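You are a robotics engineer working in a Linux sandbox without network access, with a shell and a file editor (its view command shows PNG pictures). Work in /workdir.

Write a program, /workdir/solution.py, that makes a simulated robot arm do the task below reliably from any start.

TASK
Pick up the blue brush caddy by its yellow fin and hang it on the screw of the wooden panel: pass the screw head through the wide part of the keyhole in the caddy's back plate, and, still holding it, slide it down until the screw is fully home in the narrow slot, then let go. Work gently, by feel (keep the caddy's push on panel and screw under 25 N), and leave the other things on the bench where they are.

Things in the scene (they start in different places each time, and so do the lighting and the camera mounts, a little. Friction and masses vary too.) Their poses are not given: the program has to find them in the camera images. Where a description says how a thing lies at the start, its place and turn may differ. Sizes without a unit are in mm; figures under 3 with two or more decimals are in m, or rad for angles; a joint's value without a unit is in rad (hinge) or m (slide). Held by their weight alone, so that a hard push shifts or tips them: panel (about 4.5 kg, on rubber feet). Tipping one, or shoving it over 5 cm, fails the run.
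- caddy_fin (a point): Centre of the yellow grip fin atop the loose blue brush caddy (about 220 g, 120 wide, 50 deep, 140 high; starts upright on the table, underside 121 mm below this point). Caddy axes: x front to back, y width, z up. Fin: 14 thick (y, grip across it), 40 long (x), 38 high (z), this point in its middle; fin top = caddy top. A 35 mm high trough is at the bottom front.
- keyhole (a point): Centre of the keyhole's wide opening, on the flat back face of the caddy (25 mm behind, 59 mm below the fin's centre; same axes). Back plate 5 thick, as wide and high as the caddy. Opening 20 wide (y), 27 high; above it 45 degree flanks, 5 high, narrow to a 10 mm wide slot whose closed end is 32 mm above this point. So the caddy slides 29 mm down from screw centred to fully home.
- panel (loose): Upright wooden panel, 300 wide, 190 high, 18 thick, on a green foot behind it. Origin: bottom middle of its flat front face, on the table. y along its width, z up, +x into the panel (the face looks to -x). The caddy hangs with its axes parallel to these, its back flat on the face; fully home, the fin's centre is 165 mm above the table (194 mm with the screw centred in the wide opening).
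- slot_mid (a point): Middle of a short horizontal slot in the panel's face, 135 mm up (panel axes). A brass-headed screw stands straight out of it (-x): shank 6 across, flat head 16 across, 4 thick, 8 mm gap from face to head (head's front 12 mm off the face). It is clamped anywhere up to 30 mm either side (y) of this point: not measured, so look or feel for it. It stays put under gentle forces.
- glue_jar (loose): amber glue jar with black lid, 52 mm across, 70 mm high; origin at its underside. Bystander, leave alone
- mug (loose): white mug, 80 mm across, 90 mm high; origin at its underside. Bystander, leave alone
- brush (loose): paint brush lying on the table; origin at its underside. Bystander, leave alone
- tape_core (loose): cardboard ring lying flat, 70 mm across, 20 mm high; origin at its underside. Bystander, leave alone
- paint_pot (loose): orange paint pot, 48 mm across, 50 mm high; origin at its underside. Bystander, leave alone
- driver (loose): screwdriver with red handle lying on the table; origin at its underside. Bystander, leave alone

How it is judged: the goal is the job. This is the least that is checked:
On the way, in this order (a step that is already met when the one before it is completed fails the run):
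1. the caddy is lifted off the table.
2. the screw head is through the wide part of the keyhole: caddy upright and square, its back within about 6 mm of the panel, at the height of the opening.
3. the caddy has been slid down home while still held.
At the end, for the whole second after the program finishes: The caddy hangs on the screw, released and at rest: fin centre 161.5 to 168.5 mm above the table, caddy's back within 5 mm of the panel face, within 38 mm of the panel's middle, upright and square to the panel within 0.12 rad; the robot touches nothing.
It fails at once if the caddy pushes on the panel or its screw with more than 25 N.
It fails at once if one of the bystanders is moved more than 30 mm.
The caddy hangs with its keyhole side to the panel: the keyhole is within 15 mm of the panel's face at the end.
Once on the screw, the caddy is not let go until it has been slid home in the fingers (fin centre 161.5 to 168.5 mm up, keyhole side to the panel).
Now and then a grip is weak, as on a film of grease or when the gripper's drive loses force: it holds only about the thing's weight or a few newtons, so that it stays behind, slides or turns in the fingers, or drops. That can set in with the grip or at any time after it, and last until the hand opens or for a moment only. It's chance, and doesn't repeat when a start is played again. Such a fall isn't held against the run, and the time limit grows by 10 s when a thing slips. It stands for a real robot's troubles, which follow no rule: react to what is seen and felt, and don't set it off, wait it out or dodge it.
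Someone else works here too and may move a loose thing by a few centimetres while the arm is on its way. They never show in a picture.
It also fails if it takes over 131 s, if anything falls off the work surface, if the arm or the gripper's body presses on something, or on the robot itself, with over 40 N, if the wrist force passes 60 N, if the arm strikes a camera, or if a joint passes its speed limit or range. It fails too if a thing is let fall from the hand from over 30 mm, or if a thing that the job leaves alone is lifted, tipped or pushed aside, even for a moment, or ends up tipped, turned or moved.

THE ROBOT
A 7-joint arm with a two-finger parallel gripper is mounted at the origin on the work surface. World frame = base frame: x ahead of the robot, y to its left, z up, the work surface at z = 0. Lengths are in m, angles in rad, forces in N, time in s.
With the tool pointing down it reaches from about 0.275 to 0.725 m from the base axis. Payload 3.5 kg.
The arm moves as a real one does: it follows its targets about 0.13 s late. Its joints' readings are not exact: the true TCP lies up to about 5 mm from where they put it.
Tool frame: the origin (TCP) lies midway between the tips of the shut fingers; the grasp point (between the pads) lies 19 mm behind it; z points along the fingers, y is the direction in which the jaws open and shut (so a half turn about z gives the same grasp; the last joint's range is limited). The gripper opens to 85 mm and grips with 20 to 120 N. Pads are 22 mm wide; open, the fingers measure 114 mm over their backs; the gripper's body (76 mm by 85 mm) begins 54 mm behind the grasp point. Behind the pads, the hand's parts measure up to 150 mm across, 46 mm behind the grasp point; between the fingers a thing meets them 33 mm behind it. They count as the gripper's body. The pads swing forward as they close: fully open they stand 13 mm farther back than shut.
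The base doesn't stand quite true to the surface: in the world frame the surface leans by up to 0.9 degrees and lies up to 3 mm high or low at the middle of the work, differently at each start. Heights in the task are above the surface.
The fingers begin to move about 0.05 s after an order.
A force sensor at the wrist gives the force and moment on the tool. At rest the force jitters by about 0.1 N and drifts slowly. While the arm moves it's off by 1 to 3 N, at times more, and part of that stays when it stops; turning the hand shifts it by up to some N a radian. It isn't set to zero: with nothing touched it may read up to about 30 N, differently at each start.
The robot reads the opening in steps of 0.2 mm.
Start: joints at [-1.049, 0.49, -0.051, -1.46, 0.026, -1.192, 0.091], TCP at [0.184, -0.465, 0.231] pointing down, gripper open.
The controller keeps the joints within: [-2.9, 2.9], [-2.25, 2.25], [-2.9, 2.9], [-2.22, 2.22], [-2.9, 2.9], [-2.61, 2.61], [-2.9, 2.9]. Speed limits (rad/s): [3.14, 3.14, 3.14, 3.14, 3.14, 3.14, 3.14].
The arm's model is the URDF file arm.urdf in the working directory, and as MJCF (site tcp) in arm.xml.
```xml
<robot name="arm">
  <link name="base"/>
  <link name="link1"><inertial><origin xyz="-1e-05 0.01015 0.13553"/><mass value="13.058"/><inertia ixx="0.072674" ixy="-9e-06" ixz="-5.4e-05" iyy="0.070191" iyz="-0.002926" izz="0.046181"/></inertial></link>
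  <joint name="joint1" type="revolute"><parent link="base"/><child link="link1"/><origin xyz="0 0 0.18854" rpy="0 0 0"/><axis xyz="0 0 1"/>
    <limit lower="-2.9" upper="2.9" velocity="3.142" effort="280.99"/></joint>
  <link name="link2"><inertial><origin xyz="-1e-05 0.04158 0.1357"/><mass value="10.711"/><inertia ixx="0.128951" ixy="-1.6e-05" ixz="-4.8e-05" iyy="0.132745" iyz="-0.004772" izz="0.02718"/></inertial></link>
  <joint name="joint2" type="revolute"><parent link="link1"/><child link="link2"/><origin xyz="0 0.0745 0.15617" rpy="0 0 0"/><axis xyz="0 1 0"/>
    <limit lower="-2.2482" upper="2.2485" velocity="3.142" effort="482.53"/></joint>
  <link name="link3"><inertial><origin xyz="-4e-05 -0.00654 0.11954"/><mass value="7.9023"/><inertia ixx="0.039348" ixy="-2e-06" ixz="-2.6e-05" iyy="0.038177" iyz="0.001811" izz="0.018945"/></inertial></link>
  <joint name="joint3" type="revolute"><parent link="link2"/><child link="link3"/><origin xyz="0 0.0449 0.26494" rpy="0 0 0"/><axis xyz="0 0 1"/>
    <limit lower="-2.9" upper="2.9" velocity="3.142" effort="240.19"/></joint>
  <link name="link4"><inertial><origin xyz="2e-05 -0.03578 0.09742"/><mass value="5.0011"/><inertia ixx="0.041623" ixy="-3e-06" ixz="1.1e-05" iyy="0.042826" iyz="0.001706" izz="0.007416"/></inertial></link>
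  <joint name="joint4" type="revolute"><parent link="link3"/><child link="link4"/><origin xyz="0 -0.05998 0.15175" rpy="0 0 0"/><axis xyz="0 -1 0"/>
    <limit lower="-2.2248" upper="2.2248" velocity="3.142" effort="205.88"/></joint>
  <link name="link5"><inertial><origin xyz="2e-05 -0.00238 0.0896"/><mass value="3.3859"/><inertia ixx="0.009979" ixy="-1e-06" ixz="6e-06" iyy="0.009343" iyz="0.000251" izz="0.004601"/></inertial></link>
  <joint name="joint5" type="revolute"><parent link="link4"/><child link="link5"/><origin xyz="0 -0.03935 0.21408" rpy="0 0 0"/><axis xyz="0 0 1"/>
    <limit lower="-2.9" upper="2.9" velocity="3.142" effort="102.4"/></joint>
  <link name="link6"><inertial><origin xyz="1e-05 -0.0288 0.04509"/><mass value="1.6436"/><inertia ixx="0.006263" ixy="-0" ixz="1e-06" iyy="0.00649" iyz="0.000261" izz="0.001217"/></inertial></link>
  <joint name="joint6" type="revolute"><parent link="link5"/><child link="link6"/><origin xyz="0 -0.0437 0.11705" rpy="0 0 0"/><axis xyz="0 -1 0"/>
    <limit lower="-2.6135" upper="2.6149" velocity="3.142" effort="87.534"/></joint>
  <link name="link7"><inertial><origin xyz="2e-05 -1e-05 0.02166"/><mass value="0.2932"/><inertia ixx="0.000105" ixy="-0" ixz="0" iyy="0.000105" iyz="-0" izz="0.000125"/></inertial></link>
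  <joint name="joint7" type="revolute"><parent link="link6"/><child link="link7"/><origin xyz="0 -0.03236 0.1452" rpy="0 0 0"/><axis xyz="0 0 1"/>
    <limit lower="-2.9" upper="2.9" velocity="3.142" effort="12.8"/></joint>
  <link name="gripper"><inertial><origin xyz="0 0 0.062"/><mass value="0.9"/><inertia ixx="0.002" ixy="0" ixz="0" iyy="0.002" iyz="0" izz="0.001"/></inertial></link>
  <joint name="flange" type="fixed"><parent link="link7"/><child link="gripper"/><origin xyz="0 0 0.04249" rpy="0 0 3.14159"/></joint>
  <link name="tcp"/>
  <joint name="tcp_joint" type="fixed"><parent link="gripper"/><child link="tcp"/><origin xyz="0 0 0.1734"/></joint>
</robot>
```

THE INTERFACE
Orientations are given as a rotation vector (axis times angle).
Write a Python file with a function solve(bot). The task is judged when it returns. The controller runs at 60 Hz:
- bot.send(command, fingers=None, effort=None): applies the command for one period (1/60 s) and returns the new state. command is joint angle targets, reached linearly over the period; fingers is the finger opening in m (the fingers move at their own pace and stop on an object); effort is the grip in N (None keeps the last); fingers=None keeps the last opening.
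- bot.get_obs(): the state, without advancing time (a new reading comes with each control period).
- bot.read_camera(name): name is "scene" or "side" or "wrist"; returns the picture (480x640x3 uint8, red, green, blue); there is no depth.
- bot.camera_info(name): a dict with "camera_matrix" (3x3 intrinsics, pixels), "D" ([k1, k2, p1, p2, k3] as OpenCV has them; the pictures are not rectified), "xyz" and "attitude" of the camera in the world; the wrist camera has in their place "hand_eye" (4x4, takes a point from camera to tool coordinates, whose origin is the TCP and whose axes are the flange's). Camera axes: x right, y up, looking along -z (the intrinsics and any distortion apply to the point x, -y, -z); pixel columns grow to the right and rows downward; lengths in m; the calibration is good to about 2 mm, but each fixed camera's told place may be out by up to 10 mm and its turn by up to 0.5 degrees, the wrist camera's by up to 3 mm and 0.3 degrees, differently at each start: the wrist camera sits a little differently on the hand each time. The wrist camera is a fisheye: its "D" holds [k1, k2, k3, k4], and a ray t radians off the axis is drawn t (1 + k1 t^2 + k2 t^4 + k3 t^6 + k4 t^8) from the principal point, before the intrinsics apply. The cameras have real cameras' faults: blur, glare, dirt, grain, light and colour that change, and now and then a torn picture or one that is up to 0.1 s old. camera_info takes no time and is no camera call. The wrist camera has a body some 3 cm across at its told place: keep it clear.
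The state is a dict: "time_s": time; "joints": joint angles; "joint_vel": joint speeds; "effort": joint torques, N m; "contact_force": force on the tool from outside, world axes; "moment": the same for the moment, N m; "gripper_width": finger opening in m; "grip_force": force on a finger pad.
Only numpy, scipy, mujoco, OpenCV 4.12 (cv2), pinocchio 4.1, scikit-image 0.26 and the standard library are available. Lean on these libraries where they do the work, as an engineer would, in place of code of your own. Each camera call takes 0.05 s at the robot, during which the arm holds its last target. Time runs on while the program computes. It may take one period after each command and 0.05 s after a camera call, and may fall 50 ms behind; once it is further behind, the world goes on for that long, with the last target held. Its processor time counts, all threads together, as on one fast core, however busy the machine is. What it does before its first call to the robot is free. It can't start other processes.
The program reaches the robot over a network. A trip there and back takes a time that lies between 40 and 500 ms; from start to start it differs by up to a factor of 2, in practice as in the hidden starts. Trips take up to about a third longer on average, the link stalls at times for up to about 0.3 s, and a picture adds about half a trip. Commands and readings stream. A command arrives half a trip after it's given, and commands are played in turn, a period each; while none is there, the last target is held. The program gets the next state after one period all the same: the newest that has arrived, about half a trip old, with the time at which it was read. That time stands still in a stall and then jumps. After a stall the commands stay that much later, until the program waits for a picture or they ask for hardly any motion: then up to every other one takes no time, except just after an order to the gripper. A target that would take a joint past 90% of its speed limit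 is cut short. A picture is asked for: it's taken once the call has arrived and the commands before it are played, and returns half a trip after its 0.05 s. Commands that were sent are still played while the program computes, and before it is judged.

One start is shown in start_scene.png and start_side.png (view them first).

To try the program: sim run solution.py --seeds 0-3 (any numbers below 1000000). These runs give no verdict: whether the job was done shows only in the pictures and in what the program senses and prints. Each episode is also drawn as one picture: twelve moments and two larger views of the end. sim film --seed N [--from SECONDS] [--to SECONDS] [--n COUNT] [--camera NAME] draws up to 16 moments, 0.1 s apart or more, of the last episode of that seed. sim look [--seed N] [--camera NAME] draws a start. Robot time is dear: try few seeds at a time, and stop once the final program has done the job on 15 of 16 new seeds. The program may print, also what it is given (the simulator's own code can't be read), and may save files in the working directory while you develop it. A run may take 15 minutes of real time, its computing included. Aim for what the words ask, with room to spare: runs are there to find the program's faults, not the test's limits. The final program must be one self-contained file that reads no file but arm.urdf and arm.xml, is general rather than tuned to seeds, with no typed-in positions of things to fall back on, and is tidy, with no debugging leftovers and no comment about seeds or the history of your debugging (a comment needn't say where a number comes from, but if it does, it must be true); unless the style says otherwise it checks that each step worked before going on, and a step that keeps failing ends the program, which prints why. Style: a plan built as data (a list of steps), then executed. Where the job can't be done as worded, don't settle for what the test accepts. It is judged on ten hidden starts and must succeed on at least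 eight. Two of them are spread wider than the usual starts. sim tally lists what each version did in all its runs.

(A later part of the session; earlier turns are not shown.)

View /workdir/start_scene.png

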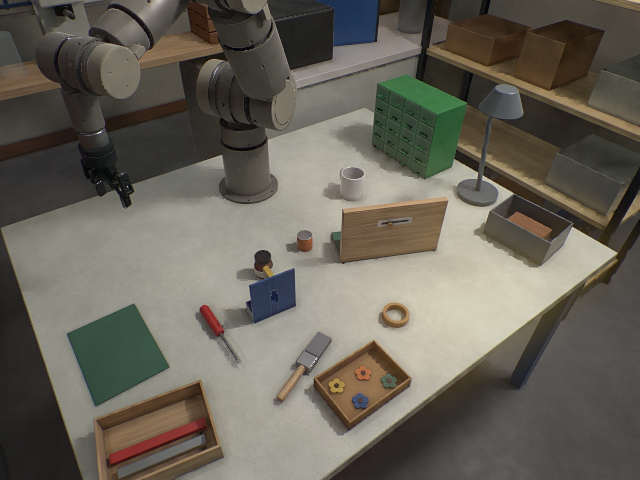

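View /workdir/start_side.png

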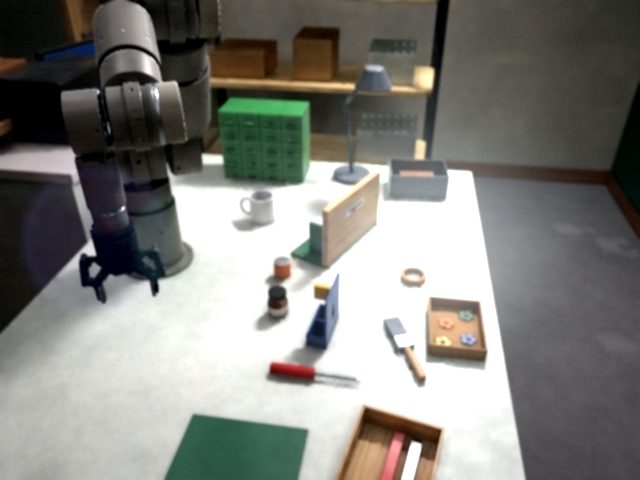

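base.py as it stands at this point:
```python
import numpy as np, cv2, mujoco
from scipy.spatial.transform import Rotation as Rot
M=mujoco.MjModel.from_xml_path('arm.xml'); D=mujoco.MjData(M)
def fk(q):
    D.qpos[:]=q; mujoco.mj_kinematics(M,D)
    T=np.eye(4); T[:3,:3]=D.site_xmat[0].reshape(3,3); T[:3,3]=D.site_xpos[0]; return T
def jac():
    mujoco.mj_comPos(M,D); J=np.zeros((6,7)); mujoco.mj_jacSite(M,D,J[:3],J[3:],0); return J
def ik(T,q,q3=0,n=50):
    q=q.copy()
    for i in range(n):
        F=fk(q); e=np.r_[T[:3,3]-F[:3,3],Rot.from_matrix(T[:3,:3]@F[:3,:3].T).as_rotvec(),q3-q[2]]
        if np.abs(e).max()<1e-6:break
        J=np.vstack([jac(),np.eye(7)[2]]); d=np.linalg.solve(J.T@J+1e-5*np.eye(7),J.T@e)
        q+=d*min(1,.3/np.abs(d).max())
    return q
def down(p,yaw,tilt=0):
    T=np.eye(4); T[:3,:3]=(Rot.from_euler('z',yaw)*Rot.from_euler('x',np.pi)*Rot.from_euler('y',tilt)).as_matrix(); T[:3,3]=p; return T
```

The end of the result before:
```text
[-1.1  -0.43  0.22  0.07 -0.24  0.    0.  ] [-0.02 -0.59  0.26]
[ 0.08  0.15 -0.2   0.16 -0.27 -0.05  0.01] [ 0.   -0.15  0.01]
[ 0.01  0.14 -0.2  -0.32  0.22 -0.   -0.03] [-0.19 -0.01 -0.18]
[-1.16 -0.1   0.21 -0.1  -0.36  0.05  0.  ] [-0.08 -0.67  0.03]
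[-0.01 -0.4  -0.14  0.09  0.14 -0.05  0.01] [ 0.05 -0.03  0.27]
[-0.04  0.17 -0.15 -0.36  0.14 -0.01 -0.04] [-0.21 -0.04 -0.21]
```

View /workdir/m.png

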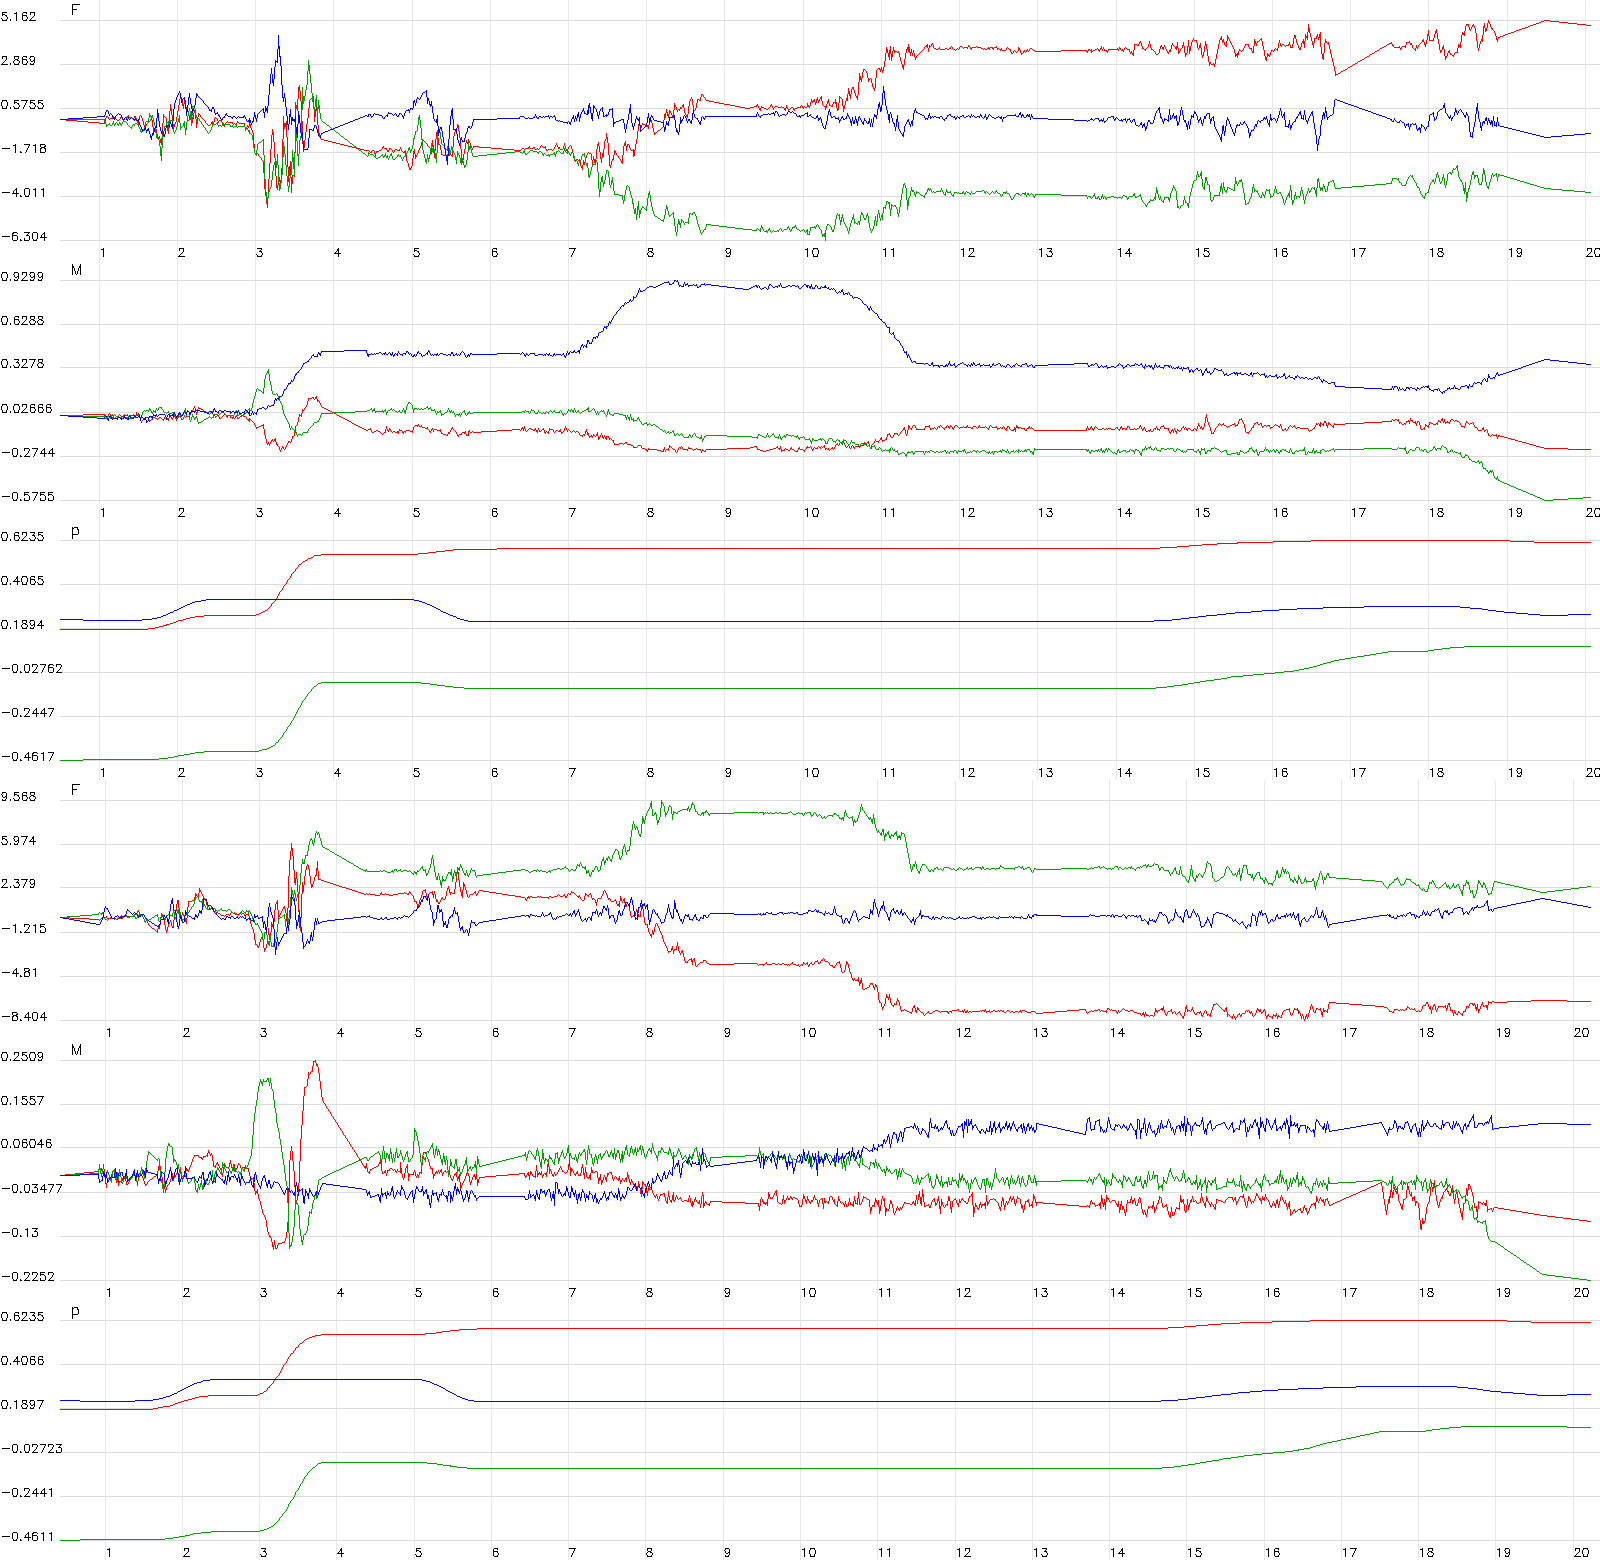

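```bash
cd /workdir; cat > vis.py <<'E'
import itertools
from dataclasses import dataclass

import cv2
import mujoco
import numpy as np
from scipy.ndimage import gaussian_filter1d, map_coordinates
from scipy.optimize import least_squares
from scipy.spatial.transform import Rotation

cv2.setNumThreads(1)
MM = 1e-3


# ---------------------------------------------------------------- geometry

def pose(xyz=(0, 0, 0), yaw=0.0, pitch=0.0, roll=0.0):
    T = np.eye(4)
    T[:3, :3] = Rotation.from_euler("ZYX", [yaw, pitch, roll]).as_matrix()
    T[:3, 3] = xyz
    return T


def twist(v):
    """Small displacement (translation, rotation vector) as a transform."""
    T = np.eye(4)
    T[:3, :3] = cv2.Rodrigues(np.asarray(v[3:], float))[0]
    T[:3, 3] = v[:3]
    return T


def offset(A, B):
    """Translation and rotation vector of B in the frame A."""
    T = inv(A) @ B
    return np.r_[T[:3, 3], cv2.Rodrigues(T[:3, :3])[0].ravel()]


def inv(T):
    return np.linalg.inv(T)


def apply(T, points):
    return points @ T[:3, :3].T + T[:3, 3]


def heading(T):
    return np.arctan2(T[1, 0], T[0, 0])


class Box:
    """A coloured, axis-aligned part of a thing; limits are given in mm."""

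    def __init__(self, colour, x, y, z):
        self.colour = colour
        self.low, self.high = np.array([x, y, z], float).T * MM
        self.corners = np.array(list(itertools.product(*zip(self.low, self.high))))
        self.edges = [(a, b) for a, b in itertools.combinations(self.corners, 2)
                      if np.count_nonzero(a != b) == 1]

    def entry(self, eye, points):
        """Where each ray eye -> point enters the box (1 = at the point, inf = misses)."""
        ray = points - eye
        ray[ray == 0] = 1e-12
        a, b = (self.low - eye) / ray, (self.high - eye) / ray
        near, far = np.minimum(a, b).max(1), np.maximum(a, b).min(1)
        return np.where((near <= far) & (near > 0), near, np.inf)


class Shape:
    """A thing made of boxes, with points sampled along their edges."""

    def __init__(self, boxes, spacing):
        self.boxes = boxes
        points, tangents, owners = [], [], []
        for index, box in enumerate(boxes):
            for a, b in box.edges:
                length = np.linalg.norm(b - a)
                count = max(int(length / spacing), 2)
                for s in (np.arange(count) + 0.5) / count if length > 10 * MM else []:
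                    points.append(a + s * (b - a))
                    tangents.append((b - a) / length)
                    owners.append(index)
        self.points, self.tangents = np.array(points), np.array(tangents)
        self.box_colours = np.array([box.colour for box in boxes])
        self.colours = self.box_colours[owners]

    def cast(self, eye, points):
        """Colour and relative depth of the first box met on the way to each point."""
        depth = np.array([box.entry(eye, points) for box in self.boxes])
        first = depth.min(0)
        return np.where(np.isfinite(first), self.box_colours[depth.argmin(0)], ""), first


# The caddy's frame is at the fin's centre, the panel's at the bottom middle of its face.
CADDY = Shape([Box("blue", (20, 25), (-60, 60), (-121, 19)),
               Box("blue", (-25, 20), (-60, 60), (-121, -86)),
               Box("yellow", (-20, 20), (-7, 7), (-19, 19))], spacing=4 * MM)
PANEL = Shape([Box("wood", (0, 18), (-150, 150), (4, 190))], spacing=7 * MM)


def hand_shape(width):
    """Generous outline of the gripper in the tool frame: what it hides from the wrist camera."""
    half = width / MM / 2
    tip = 2 - 13 * (width / 0.085) ** 2
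    boxes = [Box("hand", (-42, 42), (-48, 48), (-135, -68))]
    for side in (-1, 1):
        boxes += [Box("hand", (-14, 14), sorted([side * (half - 2), side * (half + 12)]), (-55, tip)),
                  Box("hand", (-21, 21), sorted([side * max(half - 22, 0), side * (half + 42)]), (-95, tip - 38))]
    return Shape(boxes, spacing=1.0)


# ---------------------------------------------------------------- vision

def ramp(x, low, high):
    return np.clip((x - low) / (high - low), 0, 1)


class View:
    """A white-balanced picture with its camera model; `screens` are (shape, pose) pairs that hide things."""

    def __init__(self, picture, info, tool=None, screens=()):
        self.K, self.D = np.array(info["camera_matrix"], float), np.array(info["D"], float)
        self.fisheye = "hand_eye" in info
        if self.fisheye:
            camera = tool @ np.array(info["hand_eye"])
        else:
            camera = twist(np.r_[info["xyz"], info["attitude"]])
        self.camera = camera @ np.diag([1.0, -1, -1, 1])
        self.to_camera, self.eye = inv(self.camera), self.camera[:3, 3]
        self.tool, self.screens = tool, list(screens)

        rgb = cv2.medianBlur(np.ascontiguousarray(picture), 3).astype(np.float32)
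        pixels = rgb[::8, ::8].reshape(-1, 3)
        pixels = pixels[pixels.sum(1) >= np.median(pixels.sum(1))]
        tint = np.ptp(pixels, axis=1) / (pixels.sum(1) + 1)
        self.rgb = rgb / np.maximum(np.median(pixels[tint <= np.median(tint)], axis=0), 1)
        r, g, b = cv2.split(cv2.GaussianBlur(self.rgb, (0, 0), 0.8))
        total = r + g + b + 0.15
        warm, red = (r - b) / total, (r - g) / total
        self.share = {"blue": ramp(-warm, 0.03, 0.12) * ramp((b - g) / total, 0.0, 0.06),
                      "yellow": ramp((g - b) / total, 0.10, 0.20) * ramp(-red, -0.13, -0.08),
                      "wood": ramp(warm, 0.04, 0.12) * ramp(red, -0.01, 0.02)}

    def project(self, points):
        local = apply(self.to_camera, points)
        if not self.fisheye:
            return cv2.projectPoints(local, np.zeros(3), np.zeros(3), self.K, self.D)[0][:, 0]
        radius = np.hypot(local[:, 0], local[:, 1]) + 1e-12
        angle = np.minimum(np.arctan2(radius, local[:, 2]), 1.6)
        drawn = angle * np.polyval(np.r_[self.D[::-1], 1], angle ** 2)
        return local[:, :2] * (drawn / radius)[:, None] * np.diag(self.K)[:2] + self.K[:2, 2]

    def on_level(self, pixel, height):
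        """The point at the given height that is seen at a pixel."""
        undistort = cv2.fisheye.undistortPoints if self.fisheye else cv2.undistortPoints
        ray = self.camera[:3, :3] @ np.r_[undistort(np.array([[pixel]], float), self.K, self.D).ravel(), 1]
        return self.eye + ray * (height - self.eye[2]) / ray[2]

    def shows(self, points):
        """Which points are inside the picture and behind none of the screens."""
        pixels = self.project(points)
        seen = np.all((pixels > 6) & (pixels < np.array(self.rgb.shape[1::-1]) - 7), axis=1)
        for shape, T in self.screens:
            local = inv(T)
            seen &= shape.cast(apply(local, self.eye), apply(local, points))[1] > 1
        return seen


def sample(image, pixels):
    """Bilinear samples of an image at a 2-D array of pixel positions."""
    return cv2.remap(image, pixels.astype(np.float32), None, cv2.INTER_LINEAR, borderMode=cv2.BORDER_REPLICATE)


def silhouette(view, shape, T, origin, size):
    """The shape's boxes drawn far to near into a patch of the picture; values count colours from 1."""
    patch = np.zeros(size, np.uint8)
    eye = apply(inv(T), view.eye)
    colours = list(dict.fromkeys(shape.box_colours))
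    first = shape.boxes[0]
    for box in shape.boxes[::-1] if eye[0] > first.low[0] else shape.boxes:
        outline = np.vstack([box.corners, np.mean(box.edges, axis=1)])
        hull = cv2.convexHull(((view.project(apply(T, outline)) - origin) * 8).astype(np.int32))
        cv2.fillConvexPoly(patch, hull, colours.index(box.colour) + 1, shift=3)
    return patch


def search(view, shape, height, yaws):
    """Coarse pose of an upright thing whose origin is at `height`: best silhouette match over all blobs."""
    colours = list(dict.fromkeys(shape.box_colours))
    masks = [view.share[colour] > 0.5 for colour in colours]
    blobs = cv2.morphologyEx(masks[0].astype(np.uint8), cv2.MORPH_CLOSE, np.ones((3, 3), np.uint8))
    blobs = cv2.morphologyEx(blobs, cv2.MORPH_OPEN, np.ones((3, 3), np.uint8))
    count, labels, stats, centres = cv2.connectedComponentsWithStats(blobs)
    middle = (shape.boxes[0].low + shape.boxes[0].high) / 2
    results = []
    for blob in range(1, count):
        spot = view.on_level(centres[blob], height + middle[2])
        area = stats[blob, 4] * (np.linalg.norm(spot - view.eye) / view.K[0, 0]) ** 2
        face = np.prod((shape.boxes[0].high - shape.boxes[0].low)[1:])
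        if not (0.2 < np.hypot(*spot[:2]) < 0.85 and 0.1 * face < area < 2.5 * face):
            continue
        margin = int(0.4 * stats[blob, 2:4].max())
        origin = np.maximum(stats[blob, :2] - margin, 0)
        end = stats[blob, :2] + stats[blob, 2:4] + margin
        window = np.s_[origin[1]:end[1], origin[0]:end[0]]
        seen = [labels[window] == blob] + [mask[window] for mask in masks[1:]]
        for yaw in yaws:
            T = pose(spot, yaw) @ pose(-middle)
            for _ in range(2):
                m = cv2.moments((silhouette(view, shape, T, origin, seen[0].shape) == 1).astype(np.uint8))
                drawn = origin + np.array([m["m10"], m["m01"]]) / max(m["m00"], 1)
                T[:3, 3] += spot - view.on_level(drawn, spot[2])
            patch = silhouette(view, shape, T, origin, seen[0].shape)
            both = [np.count_nonzero(mask & (patch == i + 1)) for i, mask in enumerate(seen)]
            either = [np.count_nonzero(patch == i + 1) + np.count_nonzero(mask) - both[i] for i, mask in enumerate(seen)]
            overlap = np.array(both) / (np.array(either) + 20)
            results.append((overlap[0] + 0.3 * overlap[1:].sum(), T))
    return [T for score, T in sorted(results, key=lambda r: -r[0]) if score > 0.4]


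def match_edges(view, shape, T, reach):
    """Pair the shape's visible colour borders with the borders found within `reach` pixels of them.

    Returns model points, found pixels, outward normals and the number of points that were looked for."""
    eye = apply(inv(T), view.eye)
    across = np.cross(shape.points - eye, shape.tangents)
    across *= 0.3 * MM / (np.linalg.norm(across, axis=1, keepdims=True) + 1e-12)
    left, right = (shape.cast(eye, shape.points + side * across)[0] == shape.colours for side in (1, -1))
    keep = (left != right) & (shape.cast(eye, shape.points)[1] > 0.995) & view.shows(apply(T, shape.points))
    if not keep.any():
        return np.zeros((0, 3)), np.zeros((0, 2)), np.zeros((0, 2)), 0
    points, colours = shape.points[keep], shape.colours[keep]
    outward = (across * np.where(left, -1, 1)[:, None])[keep]
    pixels = view.project(apply(T, points))
    along = view.project(apply(T, points + MM * shape.tangents[keep])) - pixels
    along /= np.linalg.norm(along, axis=1, keepdims=True) + 1e-12
    normals = along[:, ::-1] * [1, -1]
    normals *= np.sign(np.sum(normals * (view.project(apply(T, points + outward)) - pixels), axis=1))[:, None]

    step, pad = 0.5, 6
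    steps = np.arange(-reach - pad * step, reach + (pad + 0.5) * step, step)
    lines = pixels[:, None] + steps[None, :, None] * normals[:, None]
    strips = [lines + shift * along[:, None] for shift in (-1.5, 0, 1.5)]
    rgb = np.mean([sample(view.rgb, strip) for strip in strips], axis=0)
    share = np.zeros(lines.shape[:2])
    for colour in set(colours):
        own = colours == colour
        share[own] = np.mean([sample(view.share[colour], strip[own]) for strip in strips], axis=0)
    slope = np.linalg.norm(gaussian_filter1d(rgb, 2.0, axis=1, order=1), axis=2)
    here, before, after = slope[:, pad:-pad], slope[:, pad - 1:-pad - 1], slope[:, pad + 1:1 - pad]
    drop = share[:, :-2 * pad] - share[:, 2 * pad:]
    score = np.where((here >= before) & (here > after) & (drop > 0.3), here * drop, 0)
    best = (np.arange(len(points)), score.argmax(1))
    peak = 0.5 * (after[best] - before[best]) / np.maximum(2 * here[best] - before[best] - after[best], 1e-9)
    found = pixels + (steps[pad + best[1]] + step * peak)[:, None] * normals
    good = score[best] > 0.002
    return points[good], found[good], normals[good], len(points)


@dataclass
class Fit:
    pose: np.ndarray
    support: float      # share of the expected outline that was found where the pose puts it
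    swell: float = 0.0


def refine(views, shape, prior, spread, reaches=(8, 5, 3, 2), start=None):
    """Fit a pose to the outline in the views; `spread` is the prior's deviation per axis of the shape.

    Blur moves all borders a little inward or outward; that is fitted as a seventh unknown."""
    scale = np.r_[spread, 0.7]
    x = np.zeros(7) if start is None else np.r_[offset(prior, start), 0] / scale

    def misses(x, matches):
        T = prior @ twist(x[:6] * scale[:6])
        return np.concatenate([np.sum((view.project(apply(T, points)) - found) * normals, axis=1) + x[6] * scale[6]
                               for view, (points, found, normals, _) in zip(views, matches) if len(points)])

    for reach in reaches:
        matches = [match_edges(view, shape, prior @ twist(x[:6] * scale[:6]), reach) for view in views]
        if sum(len(match[0]) for match in matches) < 15:
            return Fit(prior, 0.0)
        width = max(reach / 4, 0.6)

        def residuals(x):
            miss = misses(x, matches)
            return np.r_[np.sign(miss) * width * np.sqrt(np.log1p((miss / width) ** 2)), x]

        x = least_squares(residuals, x, method="lm", max_nfev=60, xtol=1e-3, ftol=1e-3).x
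    support = np.count_nonzero(np.abs(misses(x, matches)) < 1.2) / sum(match[3] for match in matches)
    return Fit(prior @ twist(x[:6] * scale[:6]), support, x[6] * scale[6])
E
cat > t1.py <<'E'
import pickle,glob,time,sys
from base import fk
from vis import *
np.set_printoptions(precision=1,suppress=True)
def draw(v,shape,T,r=None,col=(0,0,255)):
    im=np.clip(v.rgb[:,:,::-1]*190,0,255).astype('u1')
    P=v.project(apply(T,shape.points)); c=(P.min(0)+P.max(0))/2; r=r or np.ptp(P,axis=0).max()*.65; s=200/r
    im=cv2.warpAffine(im,np.array([[s,0,200-s*c[0]],[0,s,200-s*c[1]]]),(400,400),flags=cv2.INTER_CUBIC)
    pts,f,n,_=match_edges(v,shape,T,2)
    for p in P[v.shows(apply(T,shape.points))]: cv2.circle(im,tuple(((p-c)*s+200).astype(int)),0,(0,255,255),-1)
    for p in f: cv2.circle(im,tuple(((p-c)*s+200).astype(int)),1,col,-1)
    return im
def show(T): return np.r_[T[:3,3]*1e3,np.degrees(Rotation.from_matrix(T[:3,:3]).as_euler('ZYX'))]
if __name__=='__main__':
  rows=[];rows2=[]
  for f in sorted(glob.glob('d/p1_*.pkl')):
    rec=pickle.load(open(f,'rb'))[0]
    t=time.process_time(); v=View(rec[0]['im'],rec[0]['info']); t1=time.process_time()
    C=search(v,CADDY,.121,np.radians(np.arange(0,360,15))); t2=time.process_time()
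    c=refine([v],CADDY,C[0],[.02,.02,.002,.003,.003,.3],(4,3,2)); t3=time.process_time()
    y0=np.arctan2(.2+.6,.55-1.23)
    Pn=search(v,PANEL,0,y0+np.radians(np.arange(-75,76,10))); t4=time.process_time()
    p=refine([v],PANEL,Pn[0],[.02,.02,.002,.003,.003,.3],(4,3,2))
    print(f,np.diff([t,t1,t2,t3,t4])*1e3); print(' caddy',show(C[0]),show(c.pose),c.support,c.swell); print(' panel',show(Pn[0]),show(p.pose),p.support,p.swell)
    row=[draw(v,CADDY,c.pose)];row2=[draw(v,PANEL,p.pose)]
    for r in rec[2:6]:
        T=fk(r['q']); w=View(r['im'],r['info'],T,[(hand_shape(.085),T)]); t=time.process_time()
        fit=refine([w],CADDY,c.pose,[.02,.02,.005,.01,.01,.3],(12,8,5,3,2)); print('   c',show(fit.pose),round(fit.support,2),round(fit.swell,2),round(time.process_time()-t,3))
        row.append(draw(w,CADDY,fit.pose))
    for r in [rec[i] for i in (2,5,6,7)]:
        T=fk(r['q']); w=View(r['im'],r['info'],T,[(hand_shape(.085),T)])
        fit=refine([w],PANEL,p.pose,[.02,.02,.005,.01,.01,.3],(12,8,5,3,2)); print('   p',show(fit.pose),round(fit.support,2),round(fit.swell,2))
        row2.append(draw(w,PANEL,fit.pose))
    rows.append(np.hstack(row));rows2.append(np.hstack(row2))
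  cv2.imwrite('m0.png',np.vstack(rows));cv2.imwrite('m1.png',np.vstack(rows2))
E
OMP_NUM_THREADS=1 python t1.py
```

View /workdir/m0.png

View /workdir/m1.png

```text
d/p1_1799214155047.pkl [15.3 22.4 16.8  9.6]
 caddy [ 597.3 -215.   121.  -135.     0.     0. ] [ 593.2 -210.4  121.  -139.6    0.1   -0. ] 0.8444444444444444 -0.16264620048771375
 panel [527.6 194.8  -0.  145.4   0.    0. ] [527.1 189.1  -0.7 142.2   0.1   0. ] 0.9366197183098591 0.10265460622052511
   c [ 592.5 -210.6  116.6 -140.9   -0.1   -0.5] 0.87 0.02 0.031
   c [ 591.7 -210.4  114.6 -140.6    0.9   -0.3] 0.89 0.46 0.029
   c [ 591.4 -204.2  119.7 -140.4    0.1   -0.1] 0.97 -0.24 0.022
   c [ 588.1 -207.1  119.9 -141.4    0.4   -0.7] 0.99 -0.8 0.025
   p [533.6 184.    1.5 141.3  -0.    0.2] 0.99 0.32
   p [530.8 194.6   1.5 140.6  -1.   -0.7] 0.95 -0.74
   p [528.9 199.1   4.1 141.7  -0.6  -0.3] 0.84 -0.48
   p [525.5 191.9   3.2 140.9  -1.4   0. ] 0.97 -0.91
d/p1_1799214156266.pkl [ 9.7 16.8 16.8  8.5]
 caddy [ 651.  -113.1  121.  -135.     0.     0. ] [ 646.5 -110.4  120.9 -131.6    0.    -0. ] 0.3469387755102041 -0.00602687581292594
 panel [659.5 243.    0.  165.4   0.    0. ] [660.8 242.8  -0.5 165.5   0.    0.1] 0.9214285714285714 -0.14830511925718656
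   c [ 636.3 -107.9  121.6 -119.5    0.1   -0. ] 0.13 0.22 0.037
   c [ 639.6 -107.1  120.1 -133.2   -0.4   -0.1] 0.23 0.14 0.03
   c [ 641.8 -109.1  120.7 -130.2   -0.1   -0.3] 0.23 0.23 0.033
   c [ 646.5 -110.4  120.9 -131.6    0.    -0. ] 0.0 0.0 0.003
   p [652.8 247.8   1.8 163.8  -0.7   0. ] 0.54 -0.04
   p [653.9 238.4   2.6 163.8  -0.4   0.4] 0.68 -0.1
   p [655.7 252.1   0.5 164.7   0.1   0.1] 0.75 0.42
   p [651.5 240.4  -0.  163.9  -0.9   0.6] 0.63 0.63
d/p1_1799214156390.pkl [ 9.  19.3 16.   7.9]
 caddy [505.5 -43.3 121.   75.    0.    0. ] [510.2 -44.5 120.9  82.7   0.   -0. ] 0.2554347826086957 -1.0987326279832001
 panel [466.2 150.3   0.  145.4   0.    0. ] [465.9 148.9  -1.  144.8   0.1   0. ] 0.9523809523809523 0.1855323152059825
   c [496.8 -54.4 120.4 128.4   0.2   0.1] 0.12 -0.25 0.031
   c [510.2 -44.5 120.9  82.7   0.   -0. ] 0.0 0.0 0.003
   c [510.2 -44.5 120.9  82.7   0.   -0. ] 0.0 0.0 0.004
   c [510.2 -44.5 120.9  82.7   0.   -0. ] 0.0 0.0 0.02
   p [465.9 148.9  -1.  144.8   0.1   0. ] 0.0 0.0
   p [467.9 146.3   5.2 143.9  -0.9  -0.1] 0.93 -0.4
   p [466.9 152.2   6.2 144.9  -0.8   0.3] 0.57 -0.16
   p [464.  144.9   6.7 144.   -1.6   0.3] 0.71 -0.58
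Traceback (most recent call last):
  File "/workdir/t1.py", line 20, in <module>
    c=refine([v],CADDY,C[0],[.02,.02,.002,.003,.003,.3],(4,3,2)); t3=time.process_time()
                       ~^^^
IndexError: list index out of range
```

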